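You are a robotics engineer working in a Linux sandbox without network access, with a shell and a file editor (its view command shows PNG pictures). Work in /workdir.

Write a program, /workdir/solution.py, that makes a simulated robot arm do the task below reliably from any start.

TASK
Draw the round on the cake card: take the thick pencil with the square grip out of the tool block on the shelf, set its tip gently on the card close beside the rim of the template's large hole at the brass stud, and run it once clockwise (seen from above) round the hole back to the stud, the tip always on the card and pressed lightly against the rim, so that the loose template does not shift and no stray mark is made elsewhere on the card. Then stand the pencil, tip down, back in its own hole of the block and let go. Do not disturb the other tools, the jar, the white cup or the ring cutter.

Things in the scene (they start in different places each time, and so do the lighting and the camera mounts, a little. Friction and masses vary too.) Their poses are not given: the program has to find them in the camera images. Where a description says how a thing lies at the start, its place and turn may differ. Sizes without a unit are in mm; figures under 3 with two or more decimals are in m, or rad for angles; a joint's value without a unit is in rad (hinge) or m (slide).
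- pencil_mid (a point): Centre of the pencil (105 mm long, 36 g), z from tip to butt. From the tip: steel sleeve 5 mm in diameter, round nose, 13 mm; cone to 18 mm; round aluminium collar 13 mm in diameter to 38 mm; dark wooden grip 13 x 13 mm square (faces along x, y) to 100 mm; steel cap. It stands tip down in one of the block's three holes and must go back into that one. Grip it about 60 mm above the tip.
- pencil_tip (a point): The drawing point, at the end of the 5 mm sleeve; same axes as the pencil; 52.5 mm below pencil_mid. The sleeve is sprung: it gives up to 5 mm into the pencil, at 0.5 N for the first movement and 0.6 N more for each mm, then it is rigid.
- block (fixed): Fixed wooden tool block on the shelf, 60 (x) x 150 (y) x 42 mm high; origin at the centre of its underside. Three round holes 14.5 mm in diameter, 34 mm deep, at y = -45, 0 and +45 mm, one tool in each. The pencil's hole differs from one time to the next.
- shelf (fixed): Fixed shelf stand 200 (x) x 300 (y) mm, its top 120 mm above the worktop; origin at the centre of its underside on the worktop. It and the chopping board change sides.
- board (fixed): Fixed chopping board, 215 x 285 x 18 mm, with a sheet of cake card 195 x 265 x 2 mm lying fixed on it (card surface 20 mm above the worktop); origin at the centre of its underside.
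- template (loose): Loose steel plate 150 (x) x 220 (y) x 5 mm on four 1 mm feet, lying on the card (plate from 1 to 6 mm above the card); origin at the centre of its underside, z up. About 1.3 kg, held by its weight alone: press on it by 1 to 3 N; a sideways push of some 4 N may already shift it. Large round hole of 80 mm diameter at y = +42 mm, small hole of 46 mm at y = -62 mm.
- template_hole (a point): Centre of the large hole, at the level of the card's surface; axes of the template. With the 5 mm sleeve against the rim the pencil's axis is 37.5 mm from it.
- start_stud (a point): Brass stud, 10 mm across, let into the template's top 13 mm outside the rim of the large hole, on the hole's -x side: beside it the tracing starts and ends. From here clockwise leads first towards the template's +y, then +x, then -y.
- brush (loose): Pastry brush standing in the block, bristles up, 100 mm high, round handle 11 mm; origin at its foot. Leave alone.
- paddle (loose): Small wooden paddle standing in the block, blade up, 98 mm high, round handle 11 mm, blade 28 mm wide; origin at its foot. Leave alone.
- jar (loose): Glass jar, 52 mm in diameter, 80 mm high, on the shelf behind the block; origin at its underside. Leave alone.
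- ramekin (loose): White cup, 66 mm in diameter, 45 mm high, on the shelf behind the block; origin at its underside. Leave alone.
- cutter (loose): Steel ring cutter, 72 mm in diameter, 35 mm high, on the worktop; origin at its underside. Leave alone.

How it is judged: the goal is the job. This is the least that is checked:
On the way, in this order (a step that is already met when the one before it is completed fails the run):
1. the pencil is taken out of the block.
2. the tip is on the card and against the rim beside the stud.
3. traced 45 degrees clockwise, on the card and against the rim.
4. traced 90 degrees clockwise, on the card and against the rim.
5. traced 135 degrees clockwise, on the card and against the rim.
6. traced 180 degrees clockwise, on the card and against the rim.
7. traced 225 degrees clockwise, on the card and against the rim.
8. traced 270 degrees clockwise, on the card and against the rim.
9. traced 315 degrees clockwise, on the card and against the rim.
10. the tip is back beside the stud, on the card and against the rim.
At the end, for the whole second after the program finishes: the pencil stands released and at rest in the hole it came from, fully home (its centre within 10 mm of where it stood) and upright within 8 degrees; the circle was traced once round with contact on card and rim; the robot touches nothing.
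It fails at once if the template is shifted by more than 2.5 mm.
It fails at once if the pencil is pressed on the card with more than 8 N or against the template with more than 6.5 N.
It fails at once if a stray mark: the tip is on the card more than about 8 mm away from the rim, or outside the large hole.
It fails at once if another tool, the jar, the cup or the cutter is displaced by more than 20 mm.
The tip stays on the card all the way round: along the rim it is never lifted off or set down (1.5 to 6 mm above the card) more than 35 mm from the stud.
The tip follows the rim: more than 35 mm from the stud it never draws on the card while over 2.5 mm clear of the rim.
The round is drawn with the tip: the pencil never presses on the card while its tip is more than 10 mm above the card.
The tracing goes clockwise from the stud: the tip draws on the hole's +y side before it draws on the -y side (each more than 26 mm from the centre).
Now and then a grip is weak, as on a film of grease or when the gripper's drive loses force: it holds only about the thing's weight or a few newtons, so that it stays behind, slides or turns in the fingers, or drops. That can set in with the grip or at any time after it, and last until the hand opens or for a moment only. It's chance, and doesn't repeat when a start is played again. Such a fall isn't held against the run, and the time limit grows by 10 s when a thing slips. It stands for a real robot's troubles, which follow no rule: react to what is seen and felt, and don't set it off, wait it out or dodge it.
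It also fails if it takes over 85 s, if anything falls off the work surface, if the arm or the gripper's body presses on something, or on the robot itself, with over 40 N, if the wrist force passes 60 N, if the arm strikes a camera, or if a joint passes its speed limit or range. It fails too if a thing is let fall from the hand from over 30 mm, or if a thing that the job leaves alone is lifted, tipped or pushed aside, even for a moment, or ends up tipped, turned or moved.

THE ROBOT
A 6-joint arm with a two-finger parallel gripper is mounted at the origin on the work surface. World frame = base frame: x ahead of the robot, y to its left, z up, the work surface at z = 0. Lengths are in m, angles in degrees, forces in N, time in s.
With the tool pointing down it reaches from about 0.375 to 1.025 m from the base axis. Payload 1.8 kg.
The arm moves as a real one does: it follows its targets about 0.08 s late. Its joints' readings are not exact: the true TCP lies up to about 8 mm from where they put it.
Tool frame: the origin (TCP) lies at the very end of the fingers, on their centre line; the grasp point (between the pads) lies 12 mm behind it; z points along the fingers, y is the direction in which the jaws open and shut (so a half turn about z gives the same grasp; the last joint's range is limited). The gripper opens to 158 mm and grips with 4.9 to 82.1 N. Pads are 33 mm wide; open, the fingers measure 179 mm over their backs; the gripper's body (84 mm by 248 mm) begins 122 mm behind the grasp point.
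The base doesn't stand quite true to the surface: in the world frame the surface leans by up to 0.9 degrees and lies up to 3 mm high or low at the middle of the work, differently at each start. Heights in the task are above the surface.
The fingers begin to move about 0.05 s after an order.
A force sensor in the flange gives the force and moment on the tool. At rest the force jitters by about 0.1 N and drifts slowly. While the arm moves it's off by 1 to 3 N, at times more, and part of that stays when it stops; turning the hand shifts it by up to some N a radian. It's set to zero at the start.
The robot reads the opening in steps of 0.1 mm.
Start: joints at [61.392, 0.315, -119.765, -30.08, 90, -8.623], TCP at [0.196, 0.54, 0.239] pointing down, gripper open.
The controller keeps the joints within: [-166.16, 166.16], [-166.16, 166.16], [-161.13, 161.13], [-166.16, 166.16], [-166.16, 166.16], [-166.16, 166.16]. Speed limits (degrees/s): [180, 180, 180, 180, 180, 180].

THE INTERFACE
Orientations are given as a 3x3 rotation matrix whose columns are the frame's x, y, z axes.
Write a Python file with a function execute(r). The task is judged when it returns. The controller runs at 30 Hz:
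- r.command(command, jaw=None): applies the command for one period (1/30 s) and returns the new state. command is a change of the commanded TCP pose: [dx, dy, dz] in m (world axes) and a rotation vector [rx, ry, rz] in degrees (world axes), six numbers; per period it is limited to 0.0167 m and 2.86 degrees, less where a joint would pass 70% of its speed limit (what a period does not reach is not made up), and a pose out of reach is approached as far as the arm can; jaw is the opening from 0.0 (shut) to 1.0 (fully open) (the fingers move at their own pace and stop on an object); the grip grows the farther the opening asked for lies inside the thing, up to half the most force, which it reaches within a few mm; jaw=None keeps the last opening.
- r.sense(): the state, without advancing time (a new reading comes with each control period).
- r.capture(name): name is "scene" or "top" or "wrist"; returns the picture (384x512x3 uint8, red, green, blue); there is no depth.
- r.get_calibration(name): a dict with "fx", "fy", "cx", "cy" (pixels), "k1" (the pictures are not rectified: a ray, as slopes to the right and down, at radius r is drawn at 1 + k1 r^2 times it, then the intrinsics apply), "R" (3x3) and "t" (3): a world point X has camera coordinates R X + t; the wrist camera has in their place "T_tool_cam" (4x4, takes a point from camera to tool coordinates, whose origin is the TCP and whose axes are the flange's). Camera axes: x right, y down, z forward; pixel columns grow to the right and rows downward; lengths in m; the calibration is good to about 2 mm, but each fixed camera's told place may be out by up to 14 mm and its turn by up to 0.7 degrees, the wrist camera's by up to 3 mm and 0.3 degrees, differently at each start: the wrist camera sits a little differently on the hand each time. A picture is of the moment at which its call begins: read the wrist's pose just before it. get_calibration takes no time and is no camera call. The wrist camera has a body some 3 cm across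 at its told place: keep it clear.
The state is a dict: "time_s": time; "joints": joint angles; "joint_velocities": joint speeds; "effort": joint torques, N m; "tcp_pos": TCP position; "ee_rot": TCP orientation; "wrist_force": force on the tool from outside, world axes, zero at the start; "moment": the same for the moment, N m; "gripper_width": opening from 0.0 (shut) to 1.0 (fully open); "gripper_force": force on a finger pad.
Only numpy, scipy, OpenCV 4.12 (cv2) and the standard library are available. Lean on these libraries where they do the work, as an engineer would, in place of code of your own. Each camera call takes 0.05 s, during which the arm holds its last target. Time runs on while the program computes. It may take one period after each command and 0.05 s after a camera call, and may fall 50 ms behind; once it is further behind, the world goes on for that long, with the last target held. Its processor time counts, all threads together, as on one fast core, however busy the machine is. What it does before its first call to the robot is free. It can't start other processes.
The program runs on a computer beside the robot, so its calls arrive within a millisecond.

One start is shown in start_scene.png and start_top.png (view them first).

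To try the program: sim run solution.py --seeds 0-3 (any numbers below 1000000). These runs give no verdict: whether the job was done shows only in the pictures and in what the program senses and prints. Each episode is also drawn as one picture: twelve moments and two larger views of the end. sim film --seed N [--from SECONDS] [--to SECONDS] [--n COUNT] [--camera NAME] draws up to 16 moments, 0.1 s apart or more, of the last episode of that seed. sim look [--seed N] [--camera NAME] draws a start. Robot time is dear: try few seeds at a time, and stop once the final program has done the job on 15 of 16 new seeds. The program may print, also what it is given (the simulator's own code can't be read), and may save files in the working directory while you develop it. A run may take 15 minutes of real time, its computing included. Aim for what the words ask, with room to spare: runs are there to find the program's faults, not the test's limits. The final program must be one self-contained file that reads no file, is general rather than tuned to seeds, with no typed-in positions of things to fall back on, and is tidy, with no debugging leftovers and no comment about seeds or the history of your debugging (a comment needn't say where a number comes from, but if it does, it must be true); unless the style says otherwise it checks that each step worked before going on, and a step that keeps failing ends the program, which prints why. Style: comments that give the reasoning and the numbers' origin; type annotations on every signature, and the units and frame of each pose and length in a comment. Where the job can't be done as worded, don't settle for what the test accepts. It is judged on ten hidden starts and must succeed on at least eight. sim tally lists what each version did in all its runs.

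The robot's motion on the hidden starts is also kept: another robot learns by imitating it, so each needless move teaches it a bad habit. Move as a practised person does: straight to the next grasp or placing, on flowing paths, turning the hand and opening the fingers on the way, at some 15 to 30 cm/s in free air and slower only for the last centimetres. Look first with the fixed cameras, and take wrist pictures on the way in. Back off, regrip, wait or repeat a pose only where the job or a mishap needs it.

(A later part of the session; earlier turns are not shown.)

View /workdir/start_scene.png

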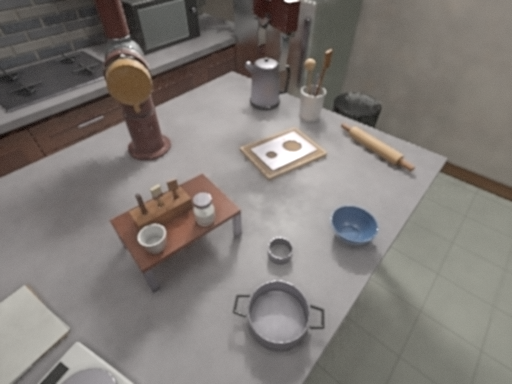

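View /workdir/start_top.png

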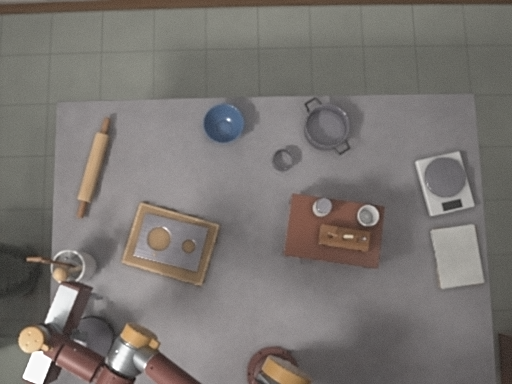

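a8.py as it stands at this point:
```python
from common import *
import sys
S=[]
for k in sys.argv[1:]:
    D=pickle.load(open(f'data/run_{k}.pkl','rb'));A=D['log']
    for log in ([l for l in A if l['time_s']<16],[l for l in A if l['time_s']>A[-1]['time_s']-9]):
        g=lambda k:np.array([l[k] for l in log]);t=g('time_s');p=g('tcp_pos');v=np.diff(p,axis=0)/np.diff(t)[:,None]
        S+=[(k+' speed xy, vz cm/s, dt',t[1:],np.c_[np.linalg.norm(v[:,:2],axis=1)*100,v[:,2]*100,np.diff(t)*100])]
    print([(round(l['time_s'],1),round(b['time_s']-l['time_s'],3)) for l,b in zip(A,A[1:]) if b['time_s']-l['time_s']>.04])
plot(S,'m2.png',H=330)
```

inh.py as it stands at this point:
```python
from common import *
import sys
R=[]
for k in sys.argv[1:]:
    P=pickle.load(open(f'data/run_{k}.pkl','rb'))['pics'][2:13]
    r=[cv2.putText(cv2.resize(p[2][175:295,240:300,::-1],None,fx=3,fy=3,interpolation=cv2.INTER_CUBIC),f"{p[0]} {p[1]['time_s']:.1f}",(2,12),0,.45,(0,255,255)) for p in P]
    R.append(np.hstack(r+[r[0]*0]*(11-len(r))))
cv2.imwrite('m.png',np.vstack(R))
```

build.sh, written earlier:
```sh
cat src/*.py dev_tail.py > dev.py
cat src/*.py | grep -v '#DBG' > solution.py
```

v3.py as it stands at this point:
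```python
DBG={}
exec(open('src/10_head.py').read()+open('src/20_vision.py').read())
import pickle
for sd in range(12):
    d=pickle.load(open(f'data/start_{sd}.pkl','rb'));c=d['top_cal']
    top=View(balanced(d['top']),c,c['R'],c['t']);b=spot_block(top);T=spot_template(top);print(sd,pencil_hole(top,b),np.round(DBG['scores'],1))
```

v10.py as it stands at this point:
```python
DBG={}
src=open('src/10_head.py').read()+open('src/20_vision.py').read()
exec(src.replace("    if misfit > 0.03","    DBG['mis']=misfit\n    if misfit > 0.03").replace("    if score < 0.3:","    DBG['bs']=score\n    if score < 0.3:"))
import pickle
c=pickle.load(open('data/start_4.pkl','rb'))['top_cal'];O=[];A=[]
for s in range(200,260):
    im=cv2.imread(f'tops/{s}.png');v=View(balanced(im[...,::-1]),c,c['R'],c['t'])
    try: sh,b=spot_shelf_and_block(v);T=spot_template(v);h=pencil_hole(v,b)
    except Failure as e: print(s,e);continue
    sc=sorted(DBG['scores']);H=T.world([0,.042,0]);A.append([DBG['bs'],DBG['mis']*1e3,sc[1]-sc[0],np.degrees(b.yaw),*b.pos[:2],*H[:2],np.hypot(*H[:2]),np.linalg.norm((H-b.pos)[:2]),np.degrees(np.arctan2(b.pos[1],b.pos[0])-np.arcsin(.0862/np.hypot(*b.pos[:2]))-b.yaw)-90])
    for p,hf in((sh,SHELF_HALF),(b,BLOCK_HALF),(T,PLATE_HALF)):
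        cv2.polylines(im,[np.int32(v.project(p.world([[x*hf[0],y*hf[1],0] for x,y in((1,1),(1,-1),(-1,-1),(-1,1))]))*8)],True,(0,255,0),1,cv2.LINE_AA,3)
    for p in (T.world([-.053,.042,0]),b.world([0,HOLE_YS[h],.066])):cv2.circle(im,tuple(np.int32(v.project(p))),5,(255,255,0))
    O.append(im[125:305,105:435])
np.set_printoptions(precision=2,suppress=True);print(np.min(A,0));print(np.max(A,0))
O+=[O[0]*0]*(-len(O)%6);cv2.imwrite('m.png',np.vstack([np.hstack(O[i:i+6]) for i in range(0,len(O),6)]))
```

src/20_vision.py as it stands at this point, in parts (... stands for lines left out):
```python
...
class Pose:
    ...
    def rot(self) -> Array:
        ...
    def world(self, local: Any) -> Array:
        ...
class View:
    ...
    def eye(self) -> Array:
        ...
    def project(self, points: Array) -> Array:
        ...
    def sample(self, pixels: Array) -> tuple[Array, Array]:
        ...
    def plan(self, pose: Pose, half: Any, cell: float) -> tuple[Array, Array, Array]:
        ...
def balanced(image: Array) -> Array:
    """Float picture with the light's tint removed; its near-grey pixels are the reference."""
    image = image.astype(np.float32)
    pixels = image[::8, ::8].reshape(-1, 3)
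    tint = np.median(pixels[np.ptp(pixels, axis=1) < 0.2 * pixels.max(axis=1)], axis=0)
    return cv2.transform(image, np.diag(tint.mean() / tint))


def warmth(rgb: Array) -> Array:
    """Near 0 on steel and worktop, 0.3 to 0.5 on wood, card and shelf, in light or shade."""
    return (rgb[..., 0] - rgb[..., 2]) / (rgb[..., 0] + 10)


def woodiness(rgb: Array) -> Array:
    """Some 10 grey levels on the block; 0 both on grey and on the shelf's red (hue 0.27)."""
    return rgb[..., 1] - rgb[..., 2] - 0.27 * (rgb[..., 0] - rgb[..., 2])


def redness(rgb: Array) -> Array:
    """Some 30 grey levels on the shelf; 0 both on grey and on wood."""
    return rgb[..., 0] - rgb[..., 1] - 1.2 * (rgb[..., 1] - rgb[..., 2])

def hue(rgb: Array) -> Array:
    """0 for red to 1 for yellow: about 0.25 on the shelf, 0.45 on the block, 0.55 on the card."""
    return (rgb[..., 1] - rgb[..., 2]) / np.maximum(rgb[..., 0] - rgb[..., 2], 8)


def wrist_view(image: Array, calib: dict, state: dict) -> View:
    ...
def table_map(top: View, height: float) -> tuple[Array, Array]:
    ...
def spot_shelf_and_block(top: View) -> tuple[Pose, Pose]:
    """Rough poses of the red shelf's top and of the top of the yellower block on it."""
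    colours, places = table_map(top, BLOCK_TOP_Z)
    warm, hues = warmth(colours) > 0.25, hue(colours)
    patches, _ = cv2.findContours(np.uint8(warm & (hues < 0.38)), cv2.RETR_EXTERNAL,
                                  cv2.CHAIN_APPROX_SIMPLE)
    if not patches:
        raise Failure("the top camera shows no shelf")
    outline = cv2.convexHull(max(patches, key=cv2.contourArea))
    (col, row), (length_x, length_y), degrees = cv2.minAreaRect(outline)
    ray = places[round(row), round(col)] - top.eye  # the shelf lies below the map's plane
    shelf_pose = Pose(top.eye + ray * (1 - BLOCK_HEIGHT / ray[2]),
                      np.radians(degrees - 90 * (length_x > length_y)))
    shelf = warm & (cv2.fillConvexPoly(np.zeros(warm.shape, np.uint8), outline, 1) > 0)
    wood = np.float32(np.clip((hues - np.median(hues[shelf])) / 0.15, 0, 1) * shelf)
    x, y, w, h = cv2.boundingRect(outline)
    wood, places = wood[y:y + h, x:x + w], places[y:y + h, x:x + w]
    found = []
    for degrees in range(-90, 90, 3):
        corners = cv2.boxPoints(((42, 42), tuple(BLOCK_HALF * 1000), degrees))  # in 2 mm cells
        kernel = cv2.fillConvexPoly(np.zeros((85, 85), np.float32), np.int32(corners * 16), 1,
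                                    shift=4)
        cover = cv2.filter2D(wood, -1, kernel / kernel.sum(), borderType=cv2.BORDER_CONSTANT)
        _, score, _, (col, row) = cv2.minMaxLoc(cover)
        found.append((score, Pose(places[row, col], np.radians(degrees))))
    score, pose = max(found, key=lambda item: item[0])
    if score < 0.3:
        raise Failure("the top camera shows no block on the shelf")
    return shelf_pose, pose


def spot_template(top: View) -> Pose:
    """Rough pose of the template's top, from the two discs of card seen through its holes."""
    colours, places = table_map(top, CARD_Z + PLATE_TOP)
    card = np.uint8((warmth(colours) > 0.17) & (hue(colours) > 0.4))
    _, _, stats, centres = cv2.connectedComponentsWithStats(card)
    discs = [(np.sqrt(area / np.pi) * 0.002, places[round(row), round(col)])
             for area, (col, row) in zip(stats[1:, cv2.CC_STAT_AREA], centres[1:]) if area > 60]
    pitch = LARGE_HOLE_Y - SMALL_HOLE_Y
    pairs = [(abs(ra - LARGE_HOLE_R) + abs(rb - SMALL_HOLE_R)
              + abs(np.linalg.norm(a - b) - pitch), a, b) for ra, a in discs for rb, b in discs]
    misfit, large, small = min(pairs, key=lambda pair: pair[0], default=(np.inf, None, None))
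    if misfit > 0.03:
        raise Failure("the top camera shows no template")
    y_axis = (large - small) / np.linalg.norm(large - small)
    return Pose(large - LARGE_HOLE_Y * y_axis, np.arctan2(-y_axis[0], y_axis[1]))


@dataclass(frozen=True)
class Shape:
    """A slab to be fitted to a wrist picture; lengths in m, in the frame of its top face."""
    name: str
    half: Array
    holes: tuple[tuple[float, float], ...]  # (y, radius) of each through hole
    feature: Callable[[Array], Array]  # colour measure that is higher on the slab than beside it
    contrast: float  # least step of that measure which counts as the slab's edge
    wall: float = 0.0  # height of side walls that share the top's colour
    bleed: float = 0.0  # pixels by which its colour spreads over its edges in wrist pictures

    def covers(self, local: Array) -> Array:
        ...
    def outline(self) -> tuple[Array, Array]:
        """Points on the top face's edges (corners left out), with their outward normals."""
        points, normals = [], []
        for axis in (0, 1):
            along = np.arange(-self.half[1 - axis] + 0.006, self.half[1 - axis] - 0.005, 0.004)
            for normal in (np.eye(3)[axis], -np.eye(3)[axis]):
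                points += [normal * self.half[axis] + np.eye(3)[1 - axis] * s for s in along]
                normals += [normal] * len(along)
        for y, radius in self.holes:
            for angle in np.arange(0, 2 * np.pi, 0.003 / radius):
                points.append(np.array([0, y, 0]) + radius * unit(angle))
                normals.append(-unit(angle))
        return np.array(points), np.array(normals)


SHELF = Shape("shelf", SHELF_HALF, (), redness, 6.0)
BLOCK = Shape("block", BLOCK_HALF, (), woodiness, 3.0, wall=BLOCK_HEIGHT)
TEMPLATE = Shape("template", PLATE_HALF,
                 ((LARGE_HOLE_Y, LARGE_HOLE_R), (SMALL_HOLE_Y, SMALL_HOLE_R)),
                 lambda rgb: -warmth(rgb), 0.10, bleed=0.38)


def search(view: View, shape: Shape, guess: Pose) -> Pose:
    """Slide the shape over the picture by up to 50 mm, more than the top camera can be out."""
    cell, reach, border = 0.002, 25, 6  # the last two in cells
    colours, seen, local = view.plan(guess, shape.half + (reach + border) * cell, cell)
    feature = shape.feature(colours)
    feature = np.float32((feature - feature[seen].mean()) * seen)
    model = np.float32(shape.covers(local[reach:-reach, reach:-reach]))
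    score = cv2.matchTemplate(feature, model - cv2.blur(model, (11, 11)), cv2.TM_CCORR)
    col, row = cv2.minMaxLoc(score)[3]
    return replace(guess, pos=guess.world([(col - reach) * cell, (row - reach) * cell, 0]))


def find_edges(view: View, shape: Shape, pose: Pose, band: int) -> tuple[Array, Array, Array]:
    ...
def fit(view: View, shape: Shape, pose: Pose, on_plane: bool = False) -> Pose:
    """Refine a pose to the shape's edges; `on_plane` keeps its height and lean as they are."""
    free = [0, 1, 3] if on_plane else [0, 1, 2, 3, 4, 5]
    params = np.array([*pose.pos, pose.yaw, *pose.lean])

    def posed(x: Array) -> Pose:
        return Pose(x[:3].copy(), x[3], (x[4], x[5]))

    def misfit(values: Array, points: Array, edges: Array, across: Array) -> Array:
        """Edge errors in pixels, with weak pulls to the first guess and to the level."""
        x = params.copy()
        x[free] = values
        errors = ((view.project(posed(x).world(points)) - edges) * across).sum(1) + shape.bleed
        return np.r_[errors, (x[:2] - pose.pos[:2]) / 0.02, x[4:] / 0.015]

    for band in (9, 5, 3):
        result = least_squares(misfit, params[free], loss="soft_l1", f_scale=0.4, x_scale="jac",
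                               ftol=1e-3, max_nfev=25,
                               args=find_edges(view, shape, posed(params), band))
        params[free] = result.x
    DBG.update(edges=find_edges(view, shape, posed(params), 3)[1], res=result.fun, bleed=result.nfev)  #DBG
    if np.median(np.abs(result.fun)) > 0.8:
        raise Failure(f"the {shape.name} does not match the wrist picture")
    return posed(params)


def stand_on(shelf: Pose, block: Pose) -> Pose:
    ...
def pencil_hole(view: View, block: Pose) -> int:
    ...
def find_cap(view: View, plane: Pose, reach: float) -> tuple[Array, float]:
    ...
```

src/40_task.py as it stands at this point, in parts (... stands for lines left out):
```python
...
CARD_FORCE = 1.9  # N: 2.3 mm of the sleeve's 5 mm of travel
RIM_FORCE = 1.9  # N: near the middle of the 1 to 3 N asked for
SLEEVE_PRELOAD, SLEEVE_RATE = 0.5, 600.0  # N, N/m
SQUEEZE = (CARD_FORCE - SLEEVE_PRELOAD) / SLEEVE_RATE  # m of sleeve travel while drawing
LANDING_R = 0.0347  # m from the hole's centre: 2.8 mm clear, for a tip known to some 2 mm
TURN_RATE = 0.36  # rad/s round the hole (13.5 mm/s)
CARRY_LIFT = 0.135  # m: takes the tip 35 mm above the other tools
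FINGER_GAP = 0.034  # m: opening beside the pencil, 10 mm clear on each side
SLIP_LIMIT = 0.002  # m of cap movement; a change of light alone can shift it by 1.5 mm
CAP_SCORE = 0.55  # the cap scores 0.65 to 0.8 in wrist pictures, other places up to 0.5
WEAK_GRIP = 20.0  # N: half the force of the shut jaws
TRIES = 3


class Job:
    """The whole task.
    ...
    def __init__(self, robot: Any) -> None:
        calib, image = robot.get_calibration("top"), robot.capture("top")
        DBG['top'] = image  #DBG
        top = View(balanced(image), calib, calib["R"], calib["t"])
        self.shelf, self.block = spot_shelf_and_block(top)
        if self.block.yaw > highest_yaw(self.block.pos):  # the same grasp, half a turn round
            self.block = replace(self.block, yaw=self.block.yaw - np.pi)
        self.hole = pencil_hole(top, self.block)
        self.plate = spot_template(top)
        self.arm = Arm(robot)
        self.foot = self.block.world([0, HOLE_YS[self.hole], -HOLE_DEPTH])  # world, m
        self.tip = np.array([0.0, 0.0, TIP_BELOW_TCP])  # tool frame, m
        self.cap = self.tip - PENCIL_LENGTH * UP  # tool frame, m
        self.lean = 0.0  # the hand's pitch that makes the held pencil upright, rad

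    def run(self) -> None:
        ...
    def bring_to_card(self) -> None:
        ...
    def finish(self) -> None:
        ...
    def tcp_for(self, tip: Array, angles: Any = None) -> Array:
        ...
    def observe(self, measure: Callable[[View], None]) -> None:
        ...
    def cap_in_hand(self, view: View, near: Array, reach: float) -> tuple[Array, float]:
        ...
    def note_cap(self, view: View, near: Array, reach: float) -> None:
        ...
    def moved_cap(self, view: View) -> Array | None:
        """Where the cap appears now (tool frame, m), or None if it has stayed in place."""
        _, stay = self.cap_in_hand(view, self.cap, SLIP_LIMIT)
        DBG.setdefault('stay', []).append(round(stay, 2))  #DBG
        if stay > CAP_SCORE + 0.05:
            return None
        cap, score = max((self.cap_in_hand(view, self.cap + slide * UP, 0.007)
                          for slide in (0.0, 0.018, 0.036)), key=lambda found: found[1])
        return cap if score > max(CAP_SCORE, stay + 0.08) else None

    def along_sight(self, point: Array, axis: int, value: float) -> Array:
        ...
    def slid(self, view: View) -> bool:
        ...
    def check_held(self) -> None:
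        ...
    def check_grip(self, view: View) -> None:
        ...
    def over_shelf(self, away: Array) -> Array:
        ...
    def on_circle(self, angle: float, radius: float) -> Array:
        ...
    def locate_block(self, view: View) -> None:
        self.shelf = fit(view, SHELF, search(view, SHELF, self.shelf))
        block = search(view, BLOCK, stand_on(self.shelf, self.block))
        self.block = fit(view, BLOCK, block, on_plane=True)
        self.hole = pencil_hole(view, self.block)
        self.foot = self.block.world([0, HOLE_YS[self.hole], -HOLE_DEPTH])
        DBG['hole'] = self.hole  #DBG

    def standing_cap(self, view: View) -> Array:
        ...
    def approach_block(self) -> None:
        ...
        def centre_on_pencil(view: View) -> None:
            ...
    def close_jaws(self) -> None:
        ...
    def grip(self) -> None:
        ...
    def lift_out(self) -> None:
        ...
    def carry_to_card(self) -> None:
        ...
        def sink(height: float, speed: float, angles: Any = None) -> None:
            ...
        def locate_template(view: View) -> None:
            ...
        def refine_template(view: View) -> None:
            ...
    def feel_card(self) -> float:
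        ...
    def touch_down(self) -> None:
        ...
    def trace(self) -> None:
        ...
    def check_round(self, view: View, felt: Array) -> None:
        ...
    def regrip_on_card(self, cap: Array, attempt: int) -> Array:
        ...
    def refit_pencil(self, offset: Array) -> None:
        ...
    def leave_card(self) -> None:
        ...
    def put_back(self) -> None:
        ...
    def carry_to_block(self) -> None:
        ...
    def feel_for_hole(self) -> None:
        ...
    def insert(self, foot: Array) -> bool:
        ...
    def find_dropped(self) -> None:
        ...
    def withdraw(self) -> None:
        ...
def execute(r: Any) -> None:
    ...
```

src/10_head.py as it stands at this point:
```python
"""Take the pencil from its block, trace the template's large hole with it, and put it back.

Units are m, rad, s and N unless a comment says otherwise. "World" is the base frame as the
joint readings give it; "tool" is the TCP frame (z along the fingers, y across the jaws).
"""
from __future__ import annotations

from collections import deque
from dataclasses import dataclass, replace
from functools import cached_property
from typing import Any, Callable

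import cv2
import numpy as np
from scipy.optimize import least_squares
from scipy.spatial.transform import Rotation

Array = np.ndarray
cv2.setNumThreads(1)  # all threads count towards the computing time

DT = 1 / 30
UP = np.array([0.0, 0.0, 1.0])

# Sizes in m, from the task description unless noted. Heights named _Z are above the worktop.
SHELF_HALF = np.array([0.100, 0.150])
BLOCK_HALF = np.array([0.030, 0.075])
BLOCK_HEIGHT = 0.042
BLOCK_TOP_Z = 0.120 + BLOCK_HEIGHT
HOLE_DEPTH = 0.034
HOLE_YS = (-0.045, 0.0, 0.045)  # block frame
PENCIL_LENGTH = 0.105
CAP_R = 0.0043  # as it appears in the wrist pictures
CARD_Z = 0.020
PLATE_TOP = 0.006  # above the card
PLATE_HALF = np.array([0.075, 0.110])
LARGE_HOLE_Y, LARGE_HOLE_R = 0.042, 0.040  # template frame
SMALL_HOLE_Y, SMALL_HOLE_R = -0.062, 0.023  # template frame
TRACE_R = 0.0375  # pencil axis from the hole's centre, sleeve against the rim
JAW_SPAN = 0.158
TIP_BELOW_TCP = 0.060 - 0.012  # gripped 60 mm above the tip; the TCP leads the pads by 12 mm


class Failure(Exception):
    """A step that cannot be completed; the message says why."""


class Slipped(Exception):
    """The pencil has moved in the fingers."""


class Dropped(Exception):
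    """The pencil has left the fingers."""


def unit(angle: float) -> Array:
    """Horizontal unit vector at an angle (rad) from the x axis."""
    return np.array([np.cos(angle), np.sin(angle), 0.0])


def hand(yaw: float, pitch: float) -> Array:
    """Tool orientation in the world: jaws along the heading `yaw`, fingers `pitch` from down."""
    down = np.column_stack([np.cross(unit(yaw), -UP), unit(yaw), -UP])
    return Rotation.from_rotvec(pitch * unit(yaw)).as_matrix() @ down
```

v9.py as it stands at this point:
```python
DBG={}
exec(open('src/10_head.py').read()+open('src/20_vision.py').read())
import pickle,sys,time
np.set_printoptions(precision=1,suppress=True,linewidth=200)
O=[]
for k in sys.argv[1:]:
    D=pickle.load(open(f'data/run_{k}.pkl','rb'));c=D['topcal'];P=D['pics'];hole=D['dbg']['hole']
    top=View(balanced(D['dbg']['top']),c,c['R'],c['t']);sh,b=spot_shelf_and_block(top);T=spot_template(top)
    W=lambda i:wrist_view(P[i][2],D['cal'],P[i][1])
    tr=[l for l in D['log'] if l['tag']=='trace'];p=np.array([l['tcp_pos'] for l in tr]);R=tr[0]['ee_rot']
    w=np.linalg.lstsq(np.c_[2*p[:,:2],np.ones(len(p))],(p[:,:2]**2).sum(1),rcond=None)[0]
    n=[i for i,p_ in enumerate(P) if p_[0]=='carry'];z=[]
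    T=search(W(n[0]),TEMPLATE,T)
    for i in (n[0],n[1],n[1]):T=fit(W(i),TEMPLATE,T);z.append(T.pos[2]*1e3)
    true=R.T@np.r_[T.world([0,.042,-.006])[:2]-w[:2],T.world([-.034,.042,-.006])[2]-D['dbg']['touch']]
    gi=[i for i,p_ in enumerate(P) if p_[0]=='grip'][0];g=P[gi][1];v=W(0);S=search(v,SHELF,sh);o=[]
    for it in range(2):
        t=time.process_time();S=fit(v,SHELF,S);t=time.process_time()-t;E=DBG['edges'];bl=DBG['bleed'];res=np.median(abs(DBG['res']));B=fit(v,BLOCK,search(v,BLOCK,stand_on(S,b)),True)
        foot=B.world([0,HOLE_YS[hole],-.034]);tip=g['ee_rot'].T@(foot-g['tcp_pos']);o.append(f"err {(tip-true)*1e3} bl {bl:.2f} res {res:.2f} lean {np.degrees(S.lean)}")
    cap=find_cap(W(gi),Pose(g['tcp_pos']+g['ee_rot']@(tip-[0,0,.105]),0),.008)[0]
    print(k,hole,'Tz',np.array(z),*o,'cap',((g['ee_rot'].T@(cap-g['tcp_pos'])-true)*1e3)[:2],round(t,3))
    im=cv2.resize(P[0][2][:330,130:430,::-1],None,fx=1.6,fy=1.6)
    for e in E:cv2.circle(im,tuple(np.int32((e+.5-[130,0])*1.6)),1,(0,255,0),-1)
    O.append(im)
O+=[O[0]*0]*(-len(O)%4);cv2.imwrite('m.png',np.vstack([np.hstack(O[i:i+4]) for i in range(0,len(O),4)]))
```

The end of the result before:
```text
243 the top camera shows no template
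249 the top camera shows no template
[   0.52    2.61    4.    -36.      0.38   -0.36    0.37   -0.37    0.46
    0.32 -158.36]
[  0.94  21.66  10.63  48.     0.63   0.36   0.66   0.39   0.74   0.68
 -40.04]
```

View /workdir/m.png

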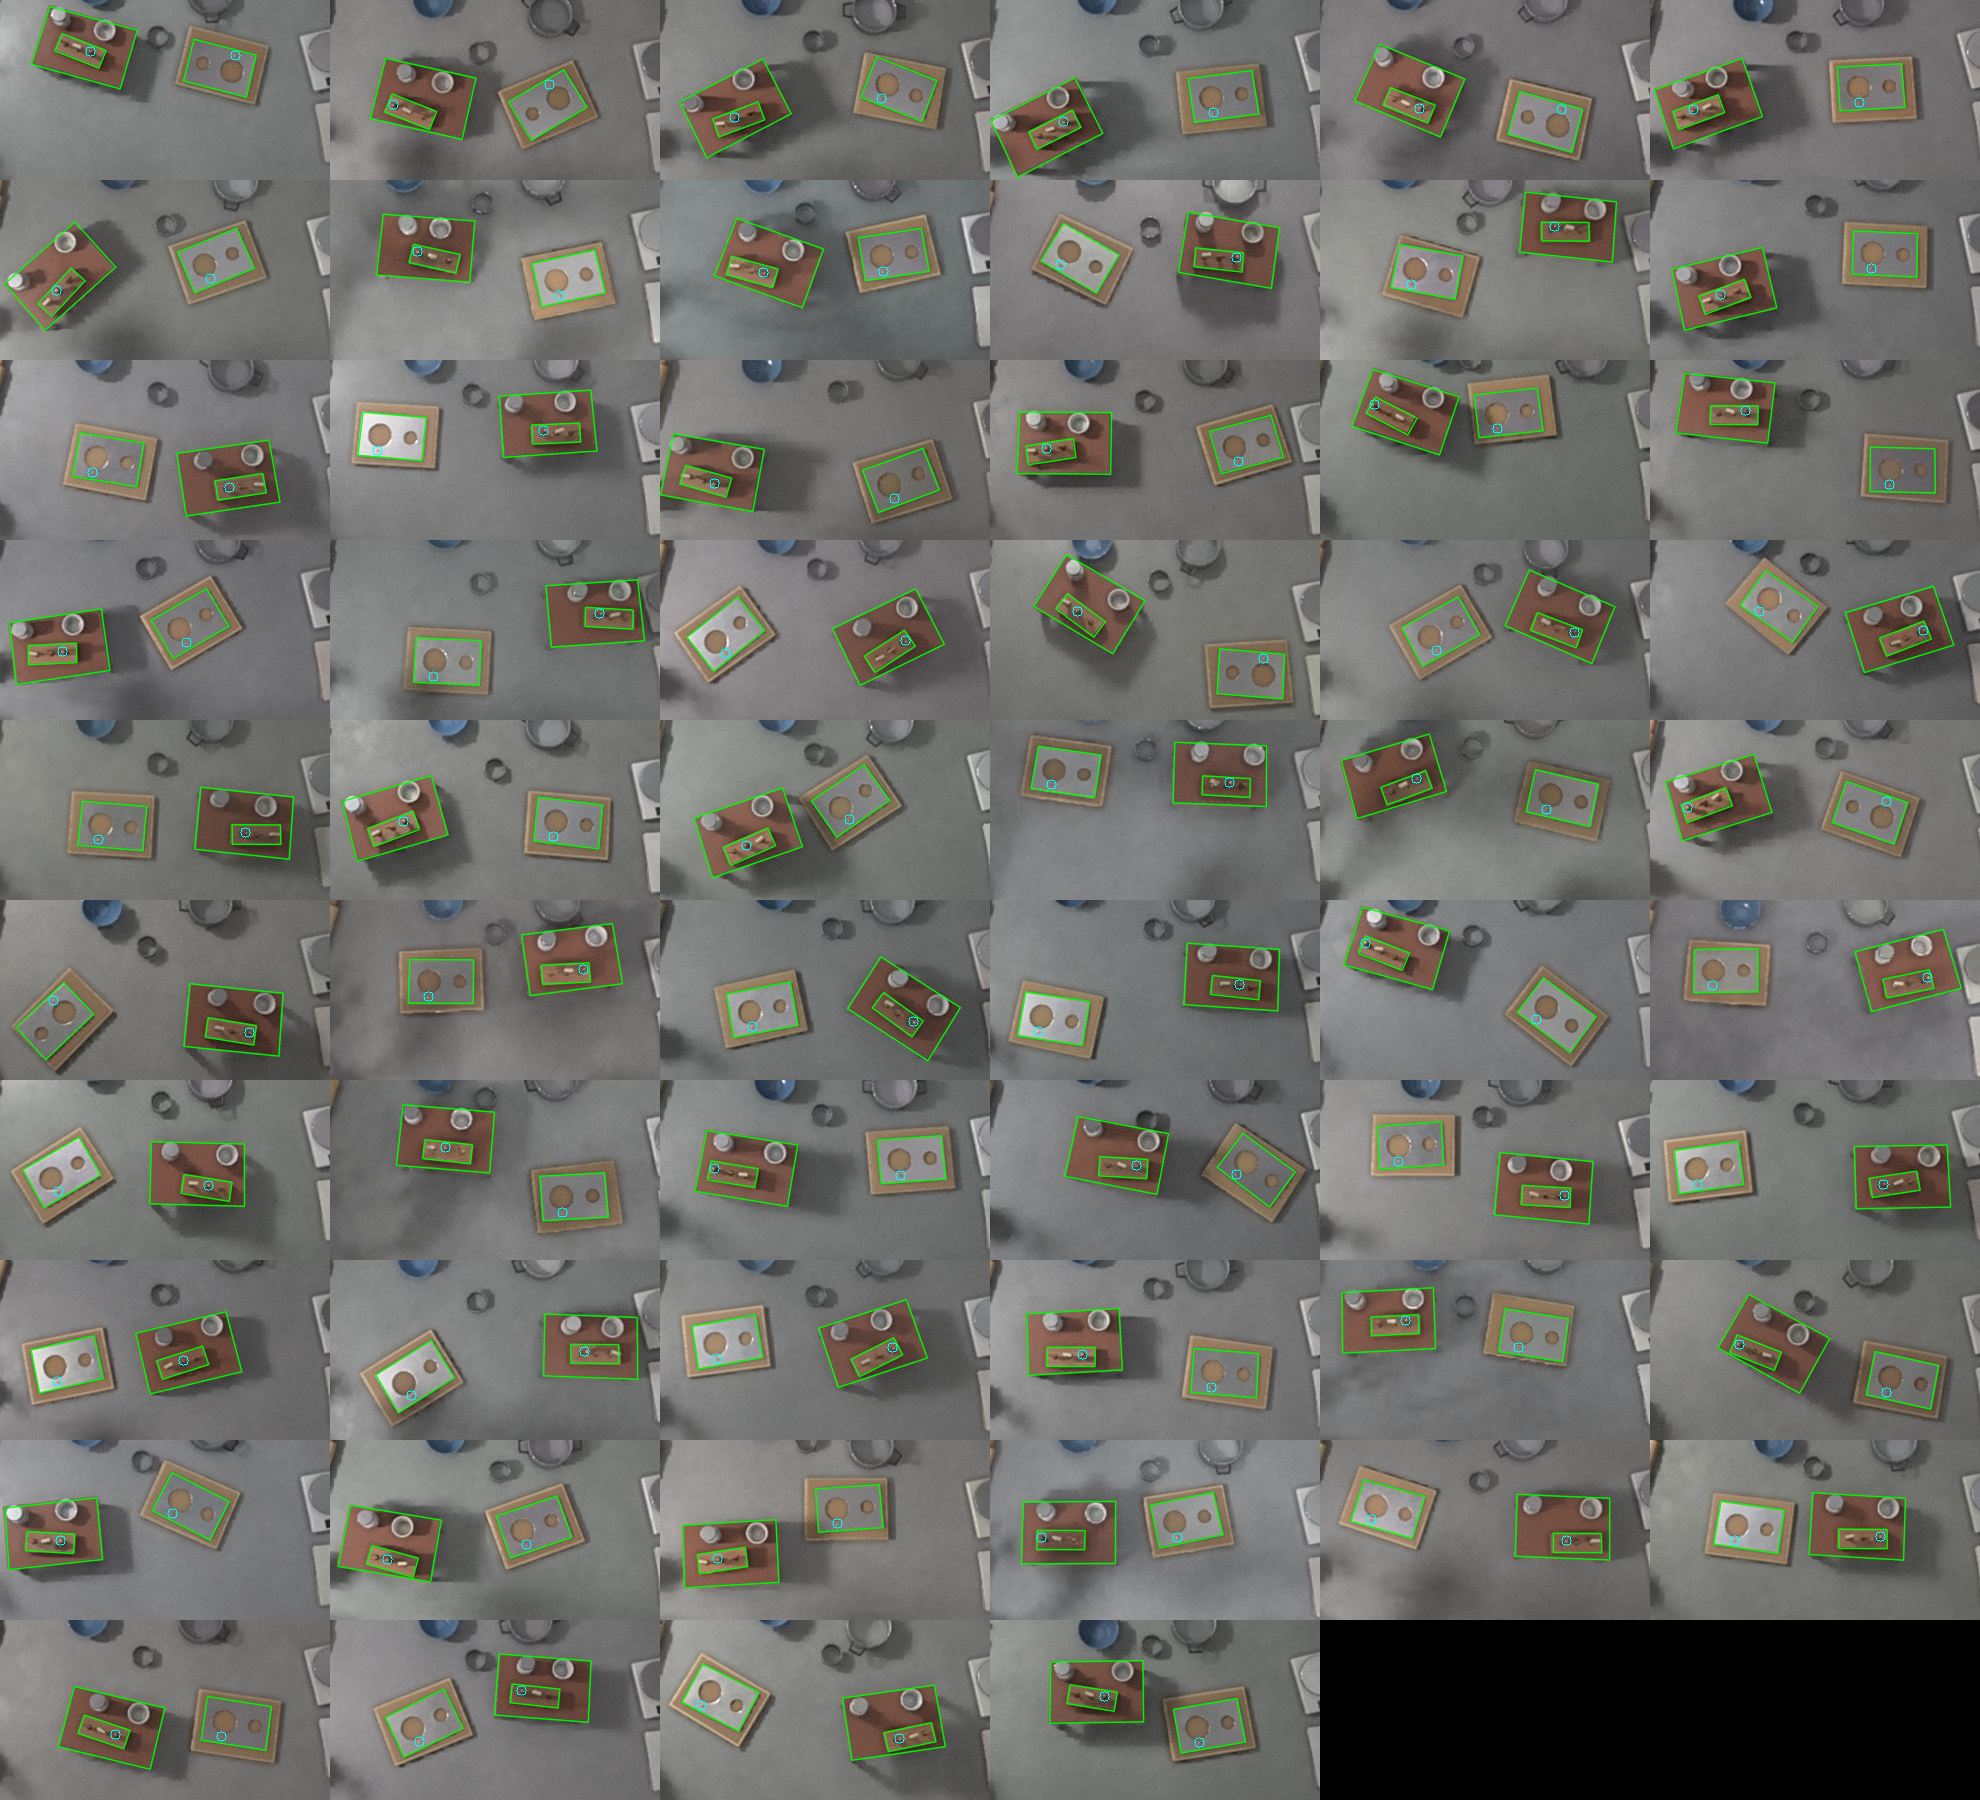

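```bash
cd /workdir; cat > v11.py <<'E'
DBG={}
exec(open('src/10_head.py').read()+open('src/20_vision.py').read())
import pickle
c=pickle.load(open('data/start_4.pkl','rb'))['top_cal'];O=[]
for s in (243,249):
    im=cv2.imread(f'tops/{s}.png');v=View(balanced(im[...,::-1]),c,c['R'],c['t']);col,_=table_map(v,.026)
    nn=lambda a:cv2.applyColorMap(np.uint8(np.clip(a,0,1)*255),cv2.COLORMAP_TURBO)
    O.append(np.hstack([np.uint8(col[...,::-1].clip(0,255)),nn(warmth(col)*2),nn(hue(col)),nn((warmth(col)>.17)&(hue(col)>.4))]))
cv2.imwrite('m.png',np.vstack(O))
E
python3 v11.py
```

View /workdir/m.png

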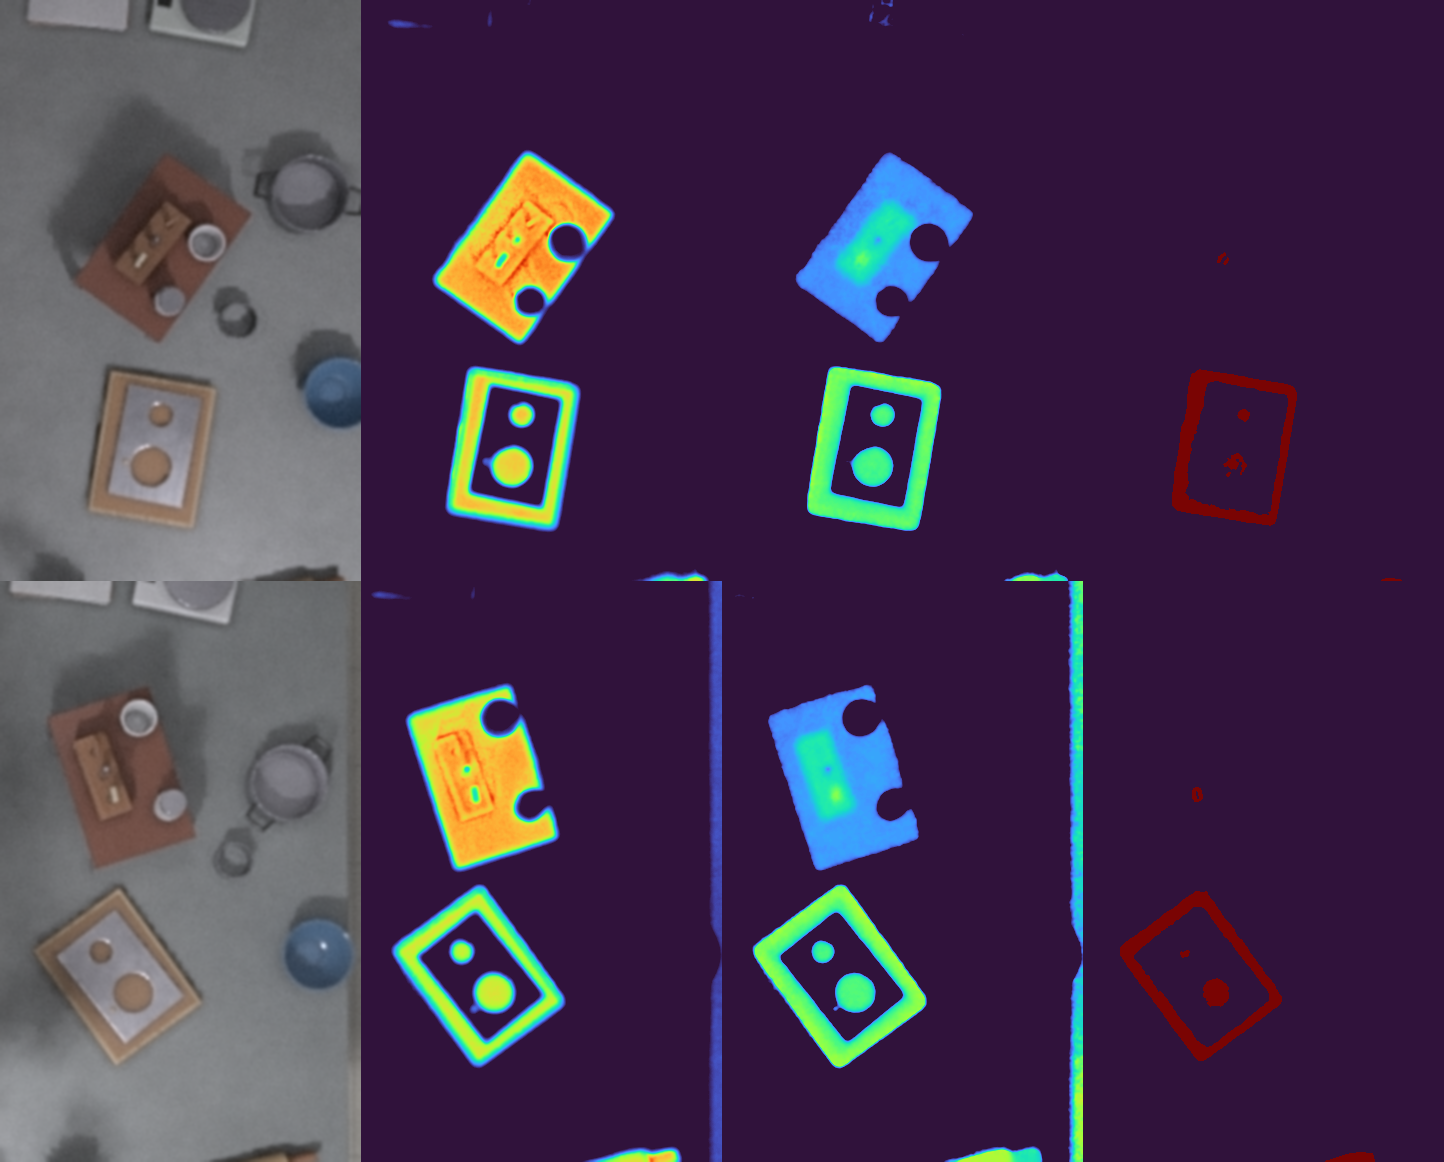

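```bash
cd /workdir; python3 - <<'E'
s=open('src/20_vision.py').read()
def rep(a,b):
    global s
    assert s.count(a)==1,(a,s.count(a));s=s.replace(a,b)
rep("card = np.uint8((warmth(colours) > 0.17) & (hue(colours) > 0.4))","card = np.uint8(warmth(colours) > 0.15)  # about half way from steel to card")
rep('''    patches, _ = cv2.findContours(np.uint8(warm & (hues < 0.38)), cv2.RETR_EXTERNAL,
''','''    # The tint shifts all hues, so let the picture set the split between red shelf and wood.
    split, _ = cv2.threshold(np.uint8(np.clip(hues[warm], 0, 1) * 255), 0, 1, cv2.THRESH_OTSU)
    patches, _ = cv2.findContours(np.uint8(warm & (hues < split / 255)), cv2.RETR_EXTERNAL,
''')
rep('''def woodiness(rgb: Array) -> Array:
    """Some 10 grey levels on the block; 0 both on grey and on the shelf's red (hue 0.27)."""
    return rgb[..., 1] - rgb[..., 2] - 0.27 * (rgb[..., 0] - rgb[..., 2])
''','''def woodiness(rgb: Array, shelf_hue: float) -> Array:
    """Some 10 grey levels on the block; 0 both on grey and on the shelf's red."""
    return rgb[..., 1] - rgb[..., 2] - shelf_hue * (rgb[..., 0] - rgb[..., 2])
''')
rep('''BLOCK = Shape("block", BLOCK_HALF, (), woodiness, 3.0, wall=BLOCK_HEIGHT)
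''','')
rep('''def search(''','''def block_shape(view: View, shelf: Pose) -> Shape:
    """The block as it stands out from the shelf in this picture's light."""
    colours, seen, _ = view.plan(shelf, SHELF_HALF, 0.005)
    shelf_hue = np.median(hue(colours)[seen & (warmth(colours) > 0.25)])
    return Shape("block", BLOCK_HALF, (), partial(woodiness, shelf_hue=shelf_hue), 2.0,
                 wall=BLOCK_HEIGHT)


def search(''')
rep("about 0.25 on the shelf, 0.45 on the block, 0.55 on the card","about 0.25 on the shelf, 0.4 on the block, 0.5 on the card")
rep('Float picture with the light\'s tint removed; its near-grey pixels are the reference.','Float picture, white-balanced so that its near-grey pixels (the worktop) are grey.')
open('src/20_vision.py','w').write(s)
s=open('src/40_task.py').read()
rep('''        block = search(view, BLOCK, stand_on(self.shelf, self.block))
        self.block = fit(view, BLOCK, block, on_plane=True)
''','''        shape = block_shape(view, self.shelf)
        guess = search(view, shape, stand_on(self.shelf, self.block))
        self.block = fit(view, shape, guess, on_plane=True)
''')
open('src/40_task.py','w').write(s)
E
sed -i 's/import cached_property/import cached_property, partial/' src/10_head.py
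python3 v10.py; sed -i 's/B=fit(v,BLOCK,search(v,BLOCK/BLOCK=block_shape(v,S);B=fit(v,BLOCK,search(v,BLOCK/; s/for it in range(2)/for it in range(1)/; s/o.append(f"err/o.append(f"nE {len(DBG["edges"])} hue {BLOCK.feature.keywords["shelf_hue"]:.2f} err/' v9.py; python3 v9.py 81232_2 92205_1 7019_0 44780_0 96530_0 44400_0 9732_0 1994_0 36219_0 22092_0 28906_0 81729_0 95615_0; sh build.sh; sim run dev.py --seeds 243,206,220,231 | grep -v drawn,
```

```text
[   0.52    0.93    4.    -36.      0.38   -0.36    0.37   -0.37    0.46
    0.32 -158.36]
[  0.94   8.8   10.63  48.     0.63   0.36   0.66   0.39   0.74   0.67
 -40.04]
81232_2 2 Tz [21.5 21.7 21.7] nE 81 hue 0.25 err [-1.6  0.4  1.6] bl 3.00 res 0.15 lean [-0.1 -0. ] cap [1.  1.9] 0.027
92205_1 2 Tz [19.1 19.4 19.4] nE 81 hue 0.29 err [-1.7  1.8  0.9] bl 4.00 res 0.20 lean [-0.3  0. ] cap [-0.5  0.7] 0.022
7019_0 1 Tz [16.1 17.  17. ] nE 95 hue 0.25 err [-0.9  0.1 -2.1] bl 3.00 res 0.15 lean [-0.   0.2] cap [-0.8  0.6] 0.022
44780_0 1 Tz [18.7 19.6 19.6] nE 95 hue 0.28 err [-1.1 -0.5  0. ] bl 3.00 res 0.18 lean [ 0.3 -0.3] cap [-0.3  0.1] 0.025
96530_0 0 Tz [21.4 22.1 22.1] nE 96 hue 0.25 err [-1.1 -0.4  0.2] bl 3.00 res 0.16 lean [-1.1  0.6] cap [1.1 0.7] 0.024
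44400_0 0 Tz [21.1 22.4 22.4] nE 96 hue 0.28 err [-0.8  0.4 -1.4] bl 3.00 res 0.15 lean [0.5 0.6] cap [-1.3  1.9] 0.024
9732_0 1 Tz [24.9 25.3 25.3] nE 96 hue 0.24 err [-1.4 -0.6 -0.2] bl 3.00 res 0.15 lean [-0.3  0.9] cap [0.  1.6] 0.02
1994_0 0 Tz [23.8 25.1 25.1] nE 96 hue 0.29 err [-1.6  0.2  0.1] bl 2.00 res 0.18 lean [ 0.4 -0. ] cap [-1.4 -0.3] 0.023
36219_0 2 Tz [21.7 23.  23. ] nE 81 hue 0.26 err [-1.7  0.7  0.8] bl 3.00 res 0.16 lean [-0.3  0. ] cap [0.5 0.1] 0.022
22092_0 2 Tz [16.8 18.  18. ] nE 81 hue 0.26 err [-1.   0.4 -0.1] bl 3.00 res 0.21 lean [-0.6  0. ] cap [0.5 1.4] 0.025
28906_0 2 Tz [16.5 17.5 17.6] nE 81 hue 0.28 err [-1.5  0.5  0.7] bl 3.00 res 0.21 lean [-0.2 -0. ] cap [-1.2 -0.7] 0.025
81729_0 0 Tz [17.3 17.8 17.8] nE 96 hue 0.22 err [-0.7  0.8 -1.2] bl 3.00 res 0.32 lean [-0.8  0. ] cap [1.6 0.6] 0.022
95615_0 1 Tz [22.2 21.9 21.9] nE 80 hue 0.24 err [-1.3  0.2  0. ] bl 2.00 res 0.18 lean [-0.4  0.2] cap [0.4 0.6] 0.021
seed 243: ran (39.88 s, 0.68 s of it while the program computed)
  peaks (forces smoothed over 0.04 s; joint_speed as a share of its limit): {'wrist_N': 3.71, 'joint_speed': 0.34}
  printed:
    touch err mm 2.3
    offset [-2.9 -0.3  2.4]
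    round drawn: per 16th of it, rim 1.6 to 2.2 N and card 1.5 to 2.5 N; rim at any moment 0.8 to 3.0 N; template moved 0.6 mm
    done: the round is drawn and the pencil is back in its hole
    rim min/1%/99%/max 0.85 1.15 2.83 3.02  lat max 3.34  Fz 1.1 1.9 2.9 rim s 1.3
    template moved mm [-0.4  0.5  1.9] deg 0.03
    stay [0.66, 0.64, 0.63, 0.66, 0.67] standing [[-0.78, 1.3, 0.7], [1.25, 2.38, 0.6]]
    LOG 98722_0
seed 206: ran (40.43 s, 1.89 s of it while the program computed)
  peaks (forces smoothed over 0.04 s; joint_speed as a share of its limit): {'wrist_N': 3.63, 'joint_speed': 0.44}
  printed:
    touch err mm 0.8
    offset [-1.4  0.1  2.3]
    round drawn: per 16th of it, rim 1.8 to 2.1 N and card 1.3 to 2.0 N; rim at any moment 0.9 to 2.9 N; template moved 0.3 mm
    done: the round is drawn and the pencil is back in its hole
    rim min/1%/99%/max 0.93 1.26 2.74 2.91  lat max 3.20  Fz 0.8 1.6 2.7 rim s 1.5
    template moved mm [-0.1  0.3  0.9] deg -0.03
    stay [0.78, 0.75, 0.76, 0.77, 0.77] standing [[-0.73, 0.31, 0.71], [-0.27, 1.58, 0.7]]
    LOG 76939_0
seed 220: ran (41.98 s, 0.56 s of it while the program computed)
  peaks (forces smoothed over 0.04 s; joint_speed as a share of its limit): {'wrist_N': 3.73, 'joint_speed': 0.3}
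  printed:
    touch err mm -0.1
    offset [-1.1 -0.4  1.8]
    round drawn: per 16th of it, rim 1.7 to 2.2 N and card 1.3 to 2.6 N; rim at any moment 0.8 to 2.7 N; template moved 0.2 mm
    done: the round is drawn and the pencil is back in its hole
    rim min/1%/99%/max 0.83 1.05 2.54 2.65  lat max 2.95  Fz 1.0 1.8 3.0 rim s 1.7
    template moved mm [-0.2  0.1  0.1] deg 0.05
    stay [0.78, 0.73, 0.74, 0.76, 0.75, 0.77] standing [[-1.17, 0.44, 0.73], [-1.28, 1.56, 0.75]]
    LOG 31449_0
seed 231: ran (41.2 s, 0.52 s of it while the program computed)
  peaks (forces smoothed over 0.04 s; joint_speed as a share of its limit): {'wrist_N': 3.91, 'joint_speed': 0.24}
  printed:
    touch err mm 0.4
    offset [-0.8  0.1  2.3]
    round drawn: per 16th of it, rim 1.7 to 2.2 N and card 1.2 to 2.1 N; rim at any moment 1.0 to 2.7 N; template moved 0.4 mm
    done: the round is drawn and the pencil is back in its hole
    rim min/1%/99%/max 1.04 1.19 2.64 2.70  lat max 3.06  Fz 0.7 1.7 2.7 rim s 1.6
    template moved mm [-0.   0.4  0.7] deg -0.00
    stay [0.77, 0.74, 0.75, 0.74, 0.75, 0.76] standing [[0.43, 0.79, 0.72], [2.84, 2.0, 0.71]]
    LOG 51360_0
4 run
```

```bash
cd /workdir; python3 - <<'E'
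s=open('src/20_vision.py').read()
def rep(a,b):
    global s
    assert s.count(a)==1,(a,s.count(a));s=s.replace(a,b)
rep("    bleed: float = 0.0  # pixels by which its colour spreads over its edges in wrist pictures\n","")
rep(", bleed=0.38)",")")
rep('''    free = [0, 1, 3] if on_plane else [0, 1, 2, 3, 4, 5]
    params = np.array([*pose.pos, pose.yaw, *pose.lean])
''','''    # The last parameter is how many pixels the colour bleeds over every edge. Only on a shape
    # with holes can that be told from its distance.
    params = np.array([*pose.pos, pose.yaw, *pose.lean, 0.0])
    free = [0, 1, 3] if on_plane else list(range(7 if shape.holes else 6))
''')
rep("+ shape.bleed","+ x[6]");rep("x[4:] / 0.015","x[4:6] / 0.015")
rep("bleed=result.nfev","bleed=params[6]")
open('src/20_vision.py','w').write(s)
s=open('src/40_task.py').read()
rep('''        self.foot = self.block.world([0, HOLE_YS[self.hole], -HOLE_DEPTH])
''','''        # Checked by touch on the rim, this view puts the hole 1.3 mm too far from the camera.
        self.foot = self.block.world([0, HOLE_YS[self.hole] + 0.0013, -HOLE_DEPTH])
''')
rep("CAP_SCORE = 0.55  # the cap scores 0.65 to 0.8 in wrist pictures, other places up to 0.5","CAP_SCORE = 0.5  # the cap scores 0.6 to 0.8 in wrist pictures, other places 0.3 to 0.5")
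rep("if stay > CAP_SCORE + 0.05:","if stay > CAP_SCORE + 0.1:")
rep("max(CAP_SCORE, stay + 0.08)","max(CAP_SCORE + 0.05, stay + 0.08)")
open('src/40_task.py','w').write(s)
E
python3 v9.py 81232_2 92205_1 7019_0 44780_0 96530_0 44400_0 9732_0 1994_0 36219_0 22092_0 28906_0 81729_0 95615_0 98722_0 76939_0 31449_0 51360_0 | cut -c1-75; python3 a8.py 76939_0; python3 inh.py 98722_0; sh build.sh; uptime
```

View /workdir/m.png

```text
81232_2 2 Tz [21.7 21.7 21.7] nE 81 hue 0.25 err [-1.6  0.5  1.6] bl 0.00 r
92205_1 2 Tz [19.1 19.4 19.4] nE 81 hue 0.29 err [-1.7  1.8  0.9] bl 0.00 r
7019_0 1 Tz [17.1 17.4 17.4] nE 95 hue 0.25 err [-1.   0.2 -1.5] bl 0.00 re
44780_0 1 Tz [19.5 19.9 19.9] nE 95 hue 0.28 err [-1.2 -0.4  0.2] bl 0.00 r
96530_0 0 Tz [21.4 22.  22. ] nE 96 hue 0.25 err [-1.1 -0.4  0. ] bl 0.00 r
44400_0 0 Tz [22.8 23.2 23.2] nE 96 hue 0.28 err [-1.   0.6 -0.6] bl 0.00 r
9732_0 1 Tz [24.8 25.1 25.2] nE 96 hue 0.24 err [-1.4 -0.6 -0.4] bl 0.00 re
1994_0 0 Tz [24.7 25.2 25.3] nE 96 hue 0.29 err [-1.6  0.2  0.3] bl 0.00 re
36219_0 2 Tz [22.1 23.1 23.1] nE 81 hue 0.26 err [-1.7  0.7  0.9] bl 0.00 r
22092_0 2 Tz [18.  18.4 18.4] nE 81 hue 0.26 err [-1.1  0.7 -0. ] bl 0.00 r
28906_0 2 Tz [17.5 17.6 17.6] nE 81 hue 0.28 err [-1.5  0.5  0.8] bl 0.00 r
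81729_0 0 Tz [18.2 18.2 18.2] nE 96 hue 0.22 err [-0.8  0.9 -0.6] bl 0.00 r
95615_0 1 Tz [22.1 21.9 21.9] nE 80 hue 0.24 err [-1.3  0.2 -0. ] bl 0.00 r
98722_0 1 Tz [24.6 24.3 24.3] nE 82 hue 0.23 err [-2.3 -1.  -1.7] bl 0.00 r
76939_0 1 Tz [16.7 17.3 17.3] nE 95 hue 0.26 err [-1.8 -0.3 -1. ] bl 0.00 r
31449_0 0 Tz [20.7 21.1 21.2] nE 96 hue 0.32 err [-0.9  1.1  0.1] bl 0.00 r
51360_0 0 Tz [23.1 23.  23. ] nE 96 hue 0.26 err [-1.8 -0.6 -0.3] bl 0.00 r
[(3.7, 0.083), (4.5, 0.083), (6.3, 0.083), (6.9, 0.083), (9.7, 0.083), (10.7, 0.083), (32.7, 0.083), (36.0, 0.083)]
 07:05:46 up 39 min,  0 users,  load average: 2.05, 1.46, 1.04
```

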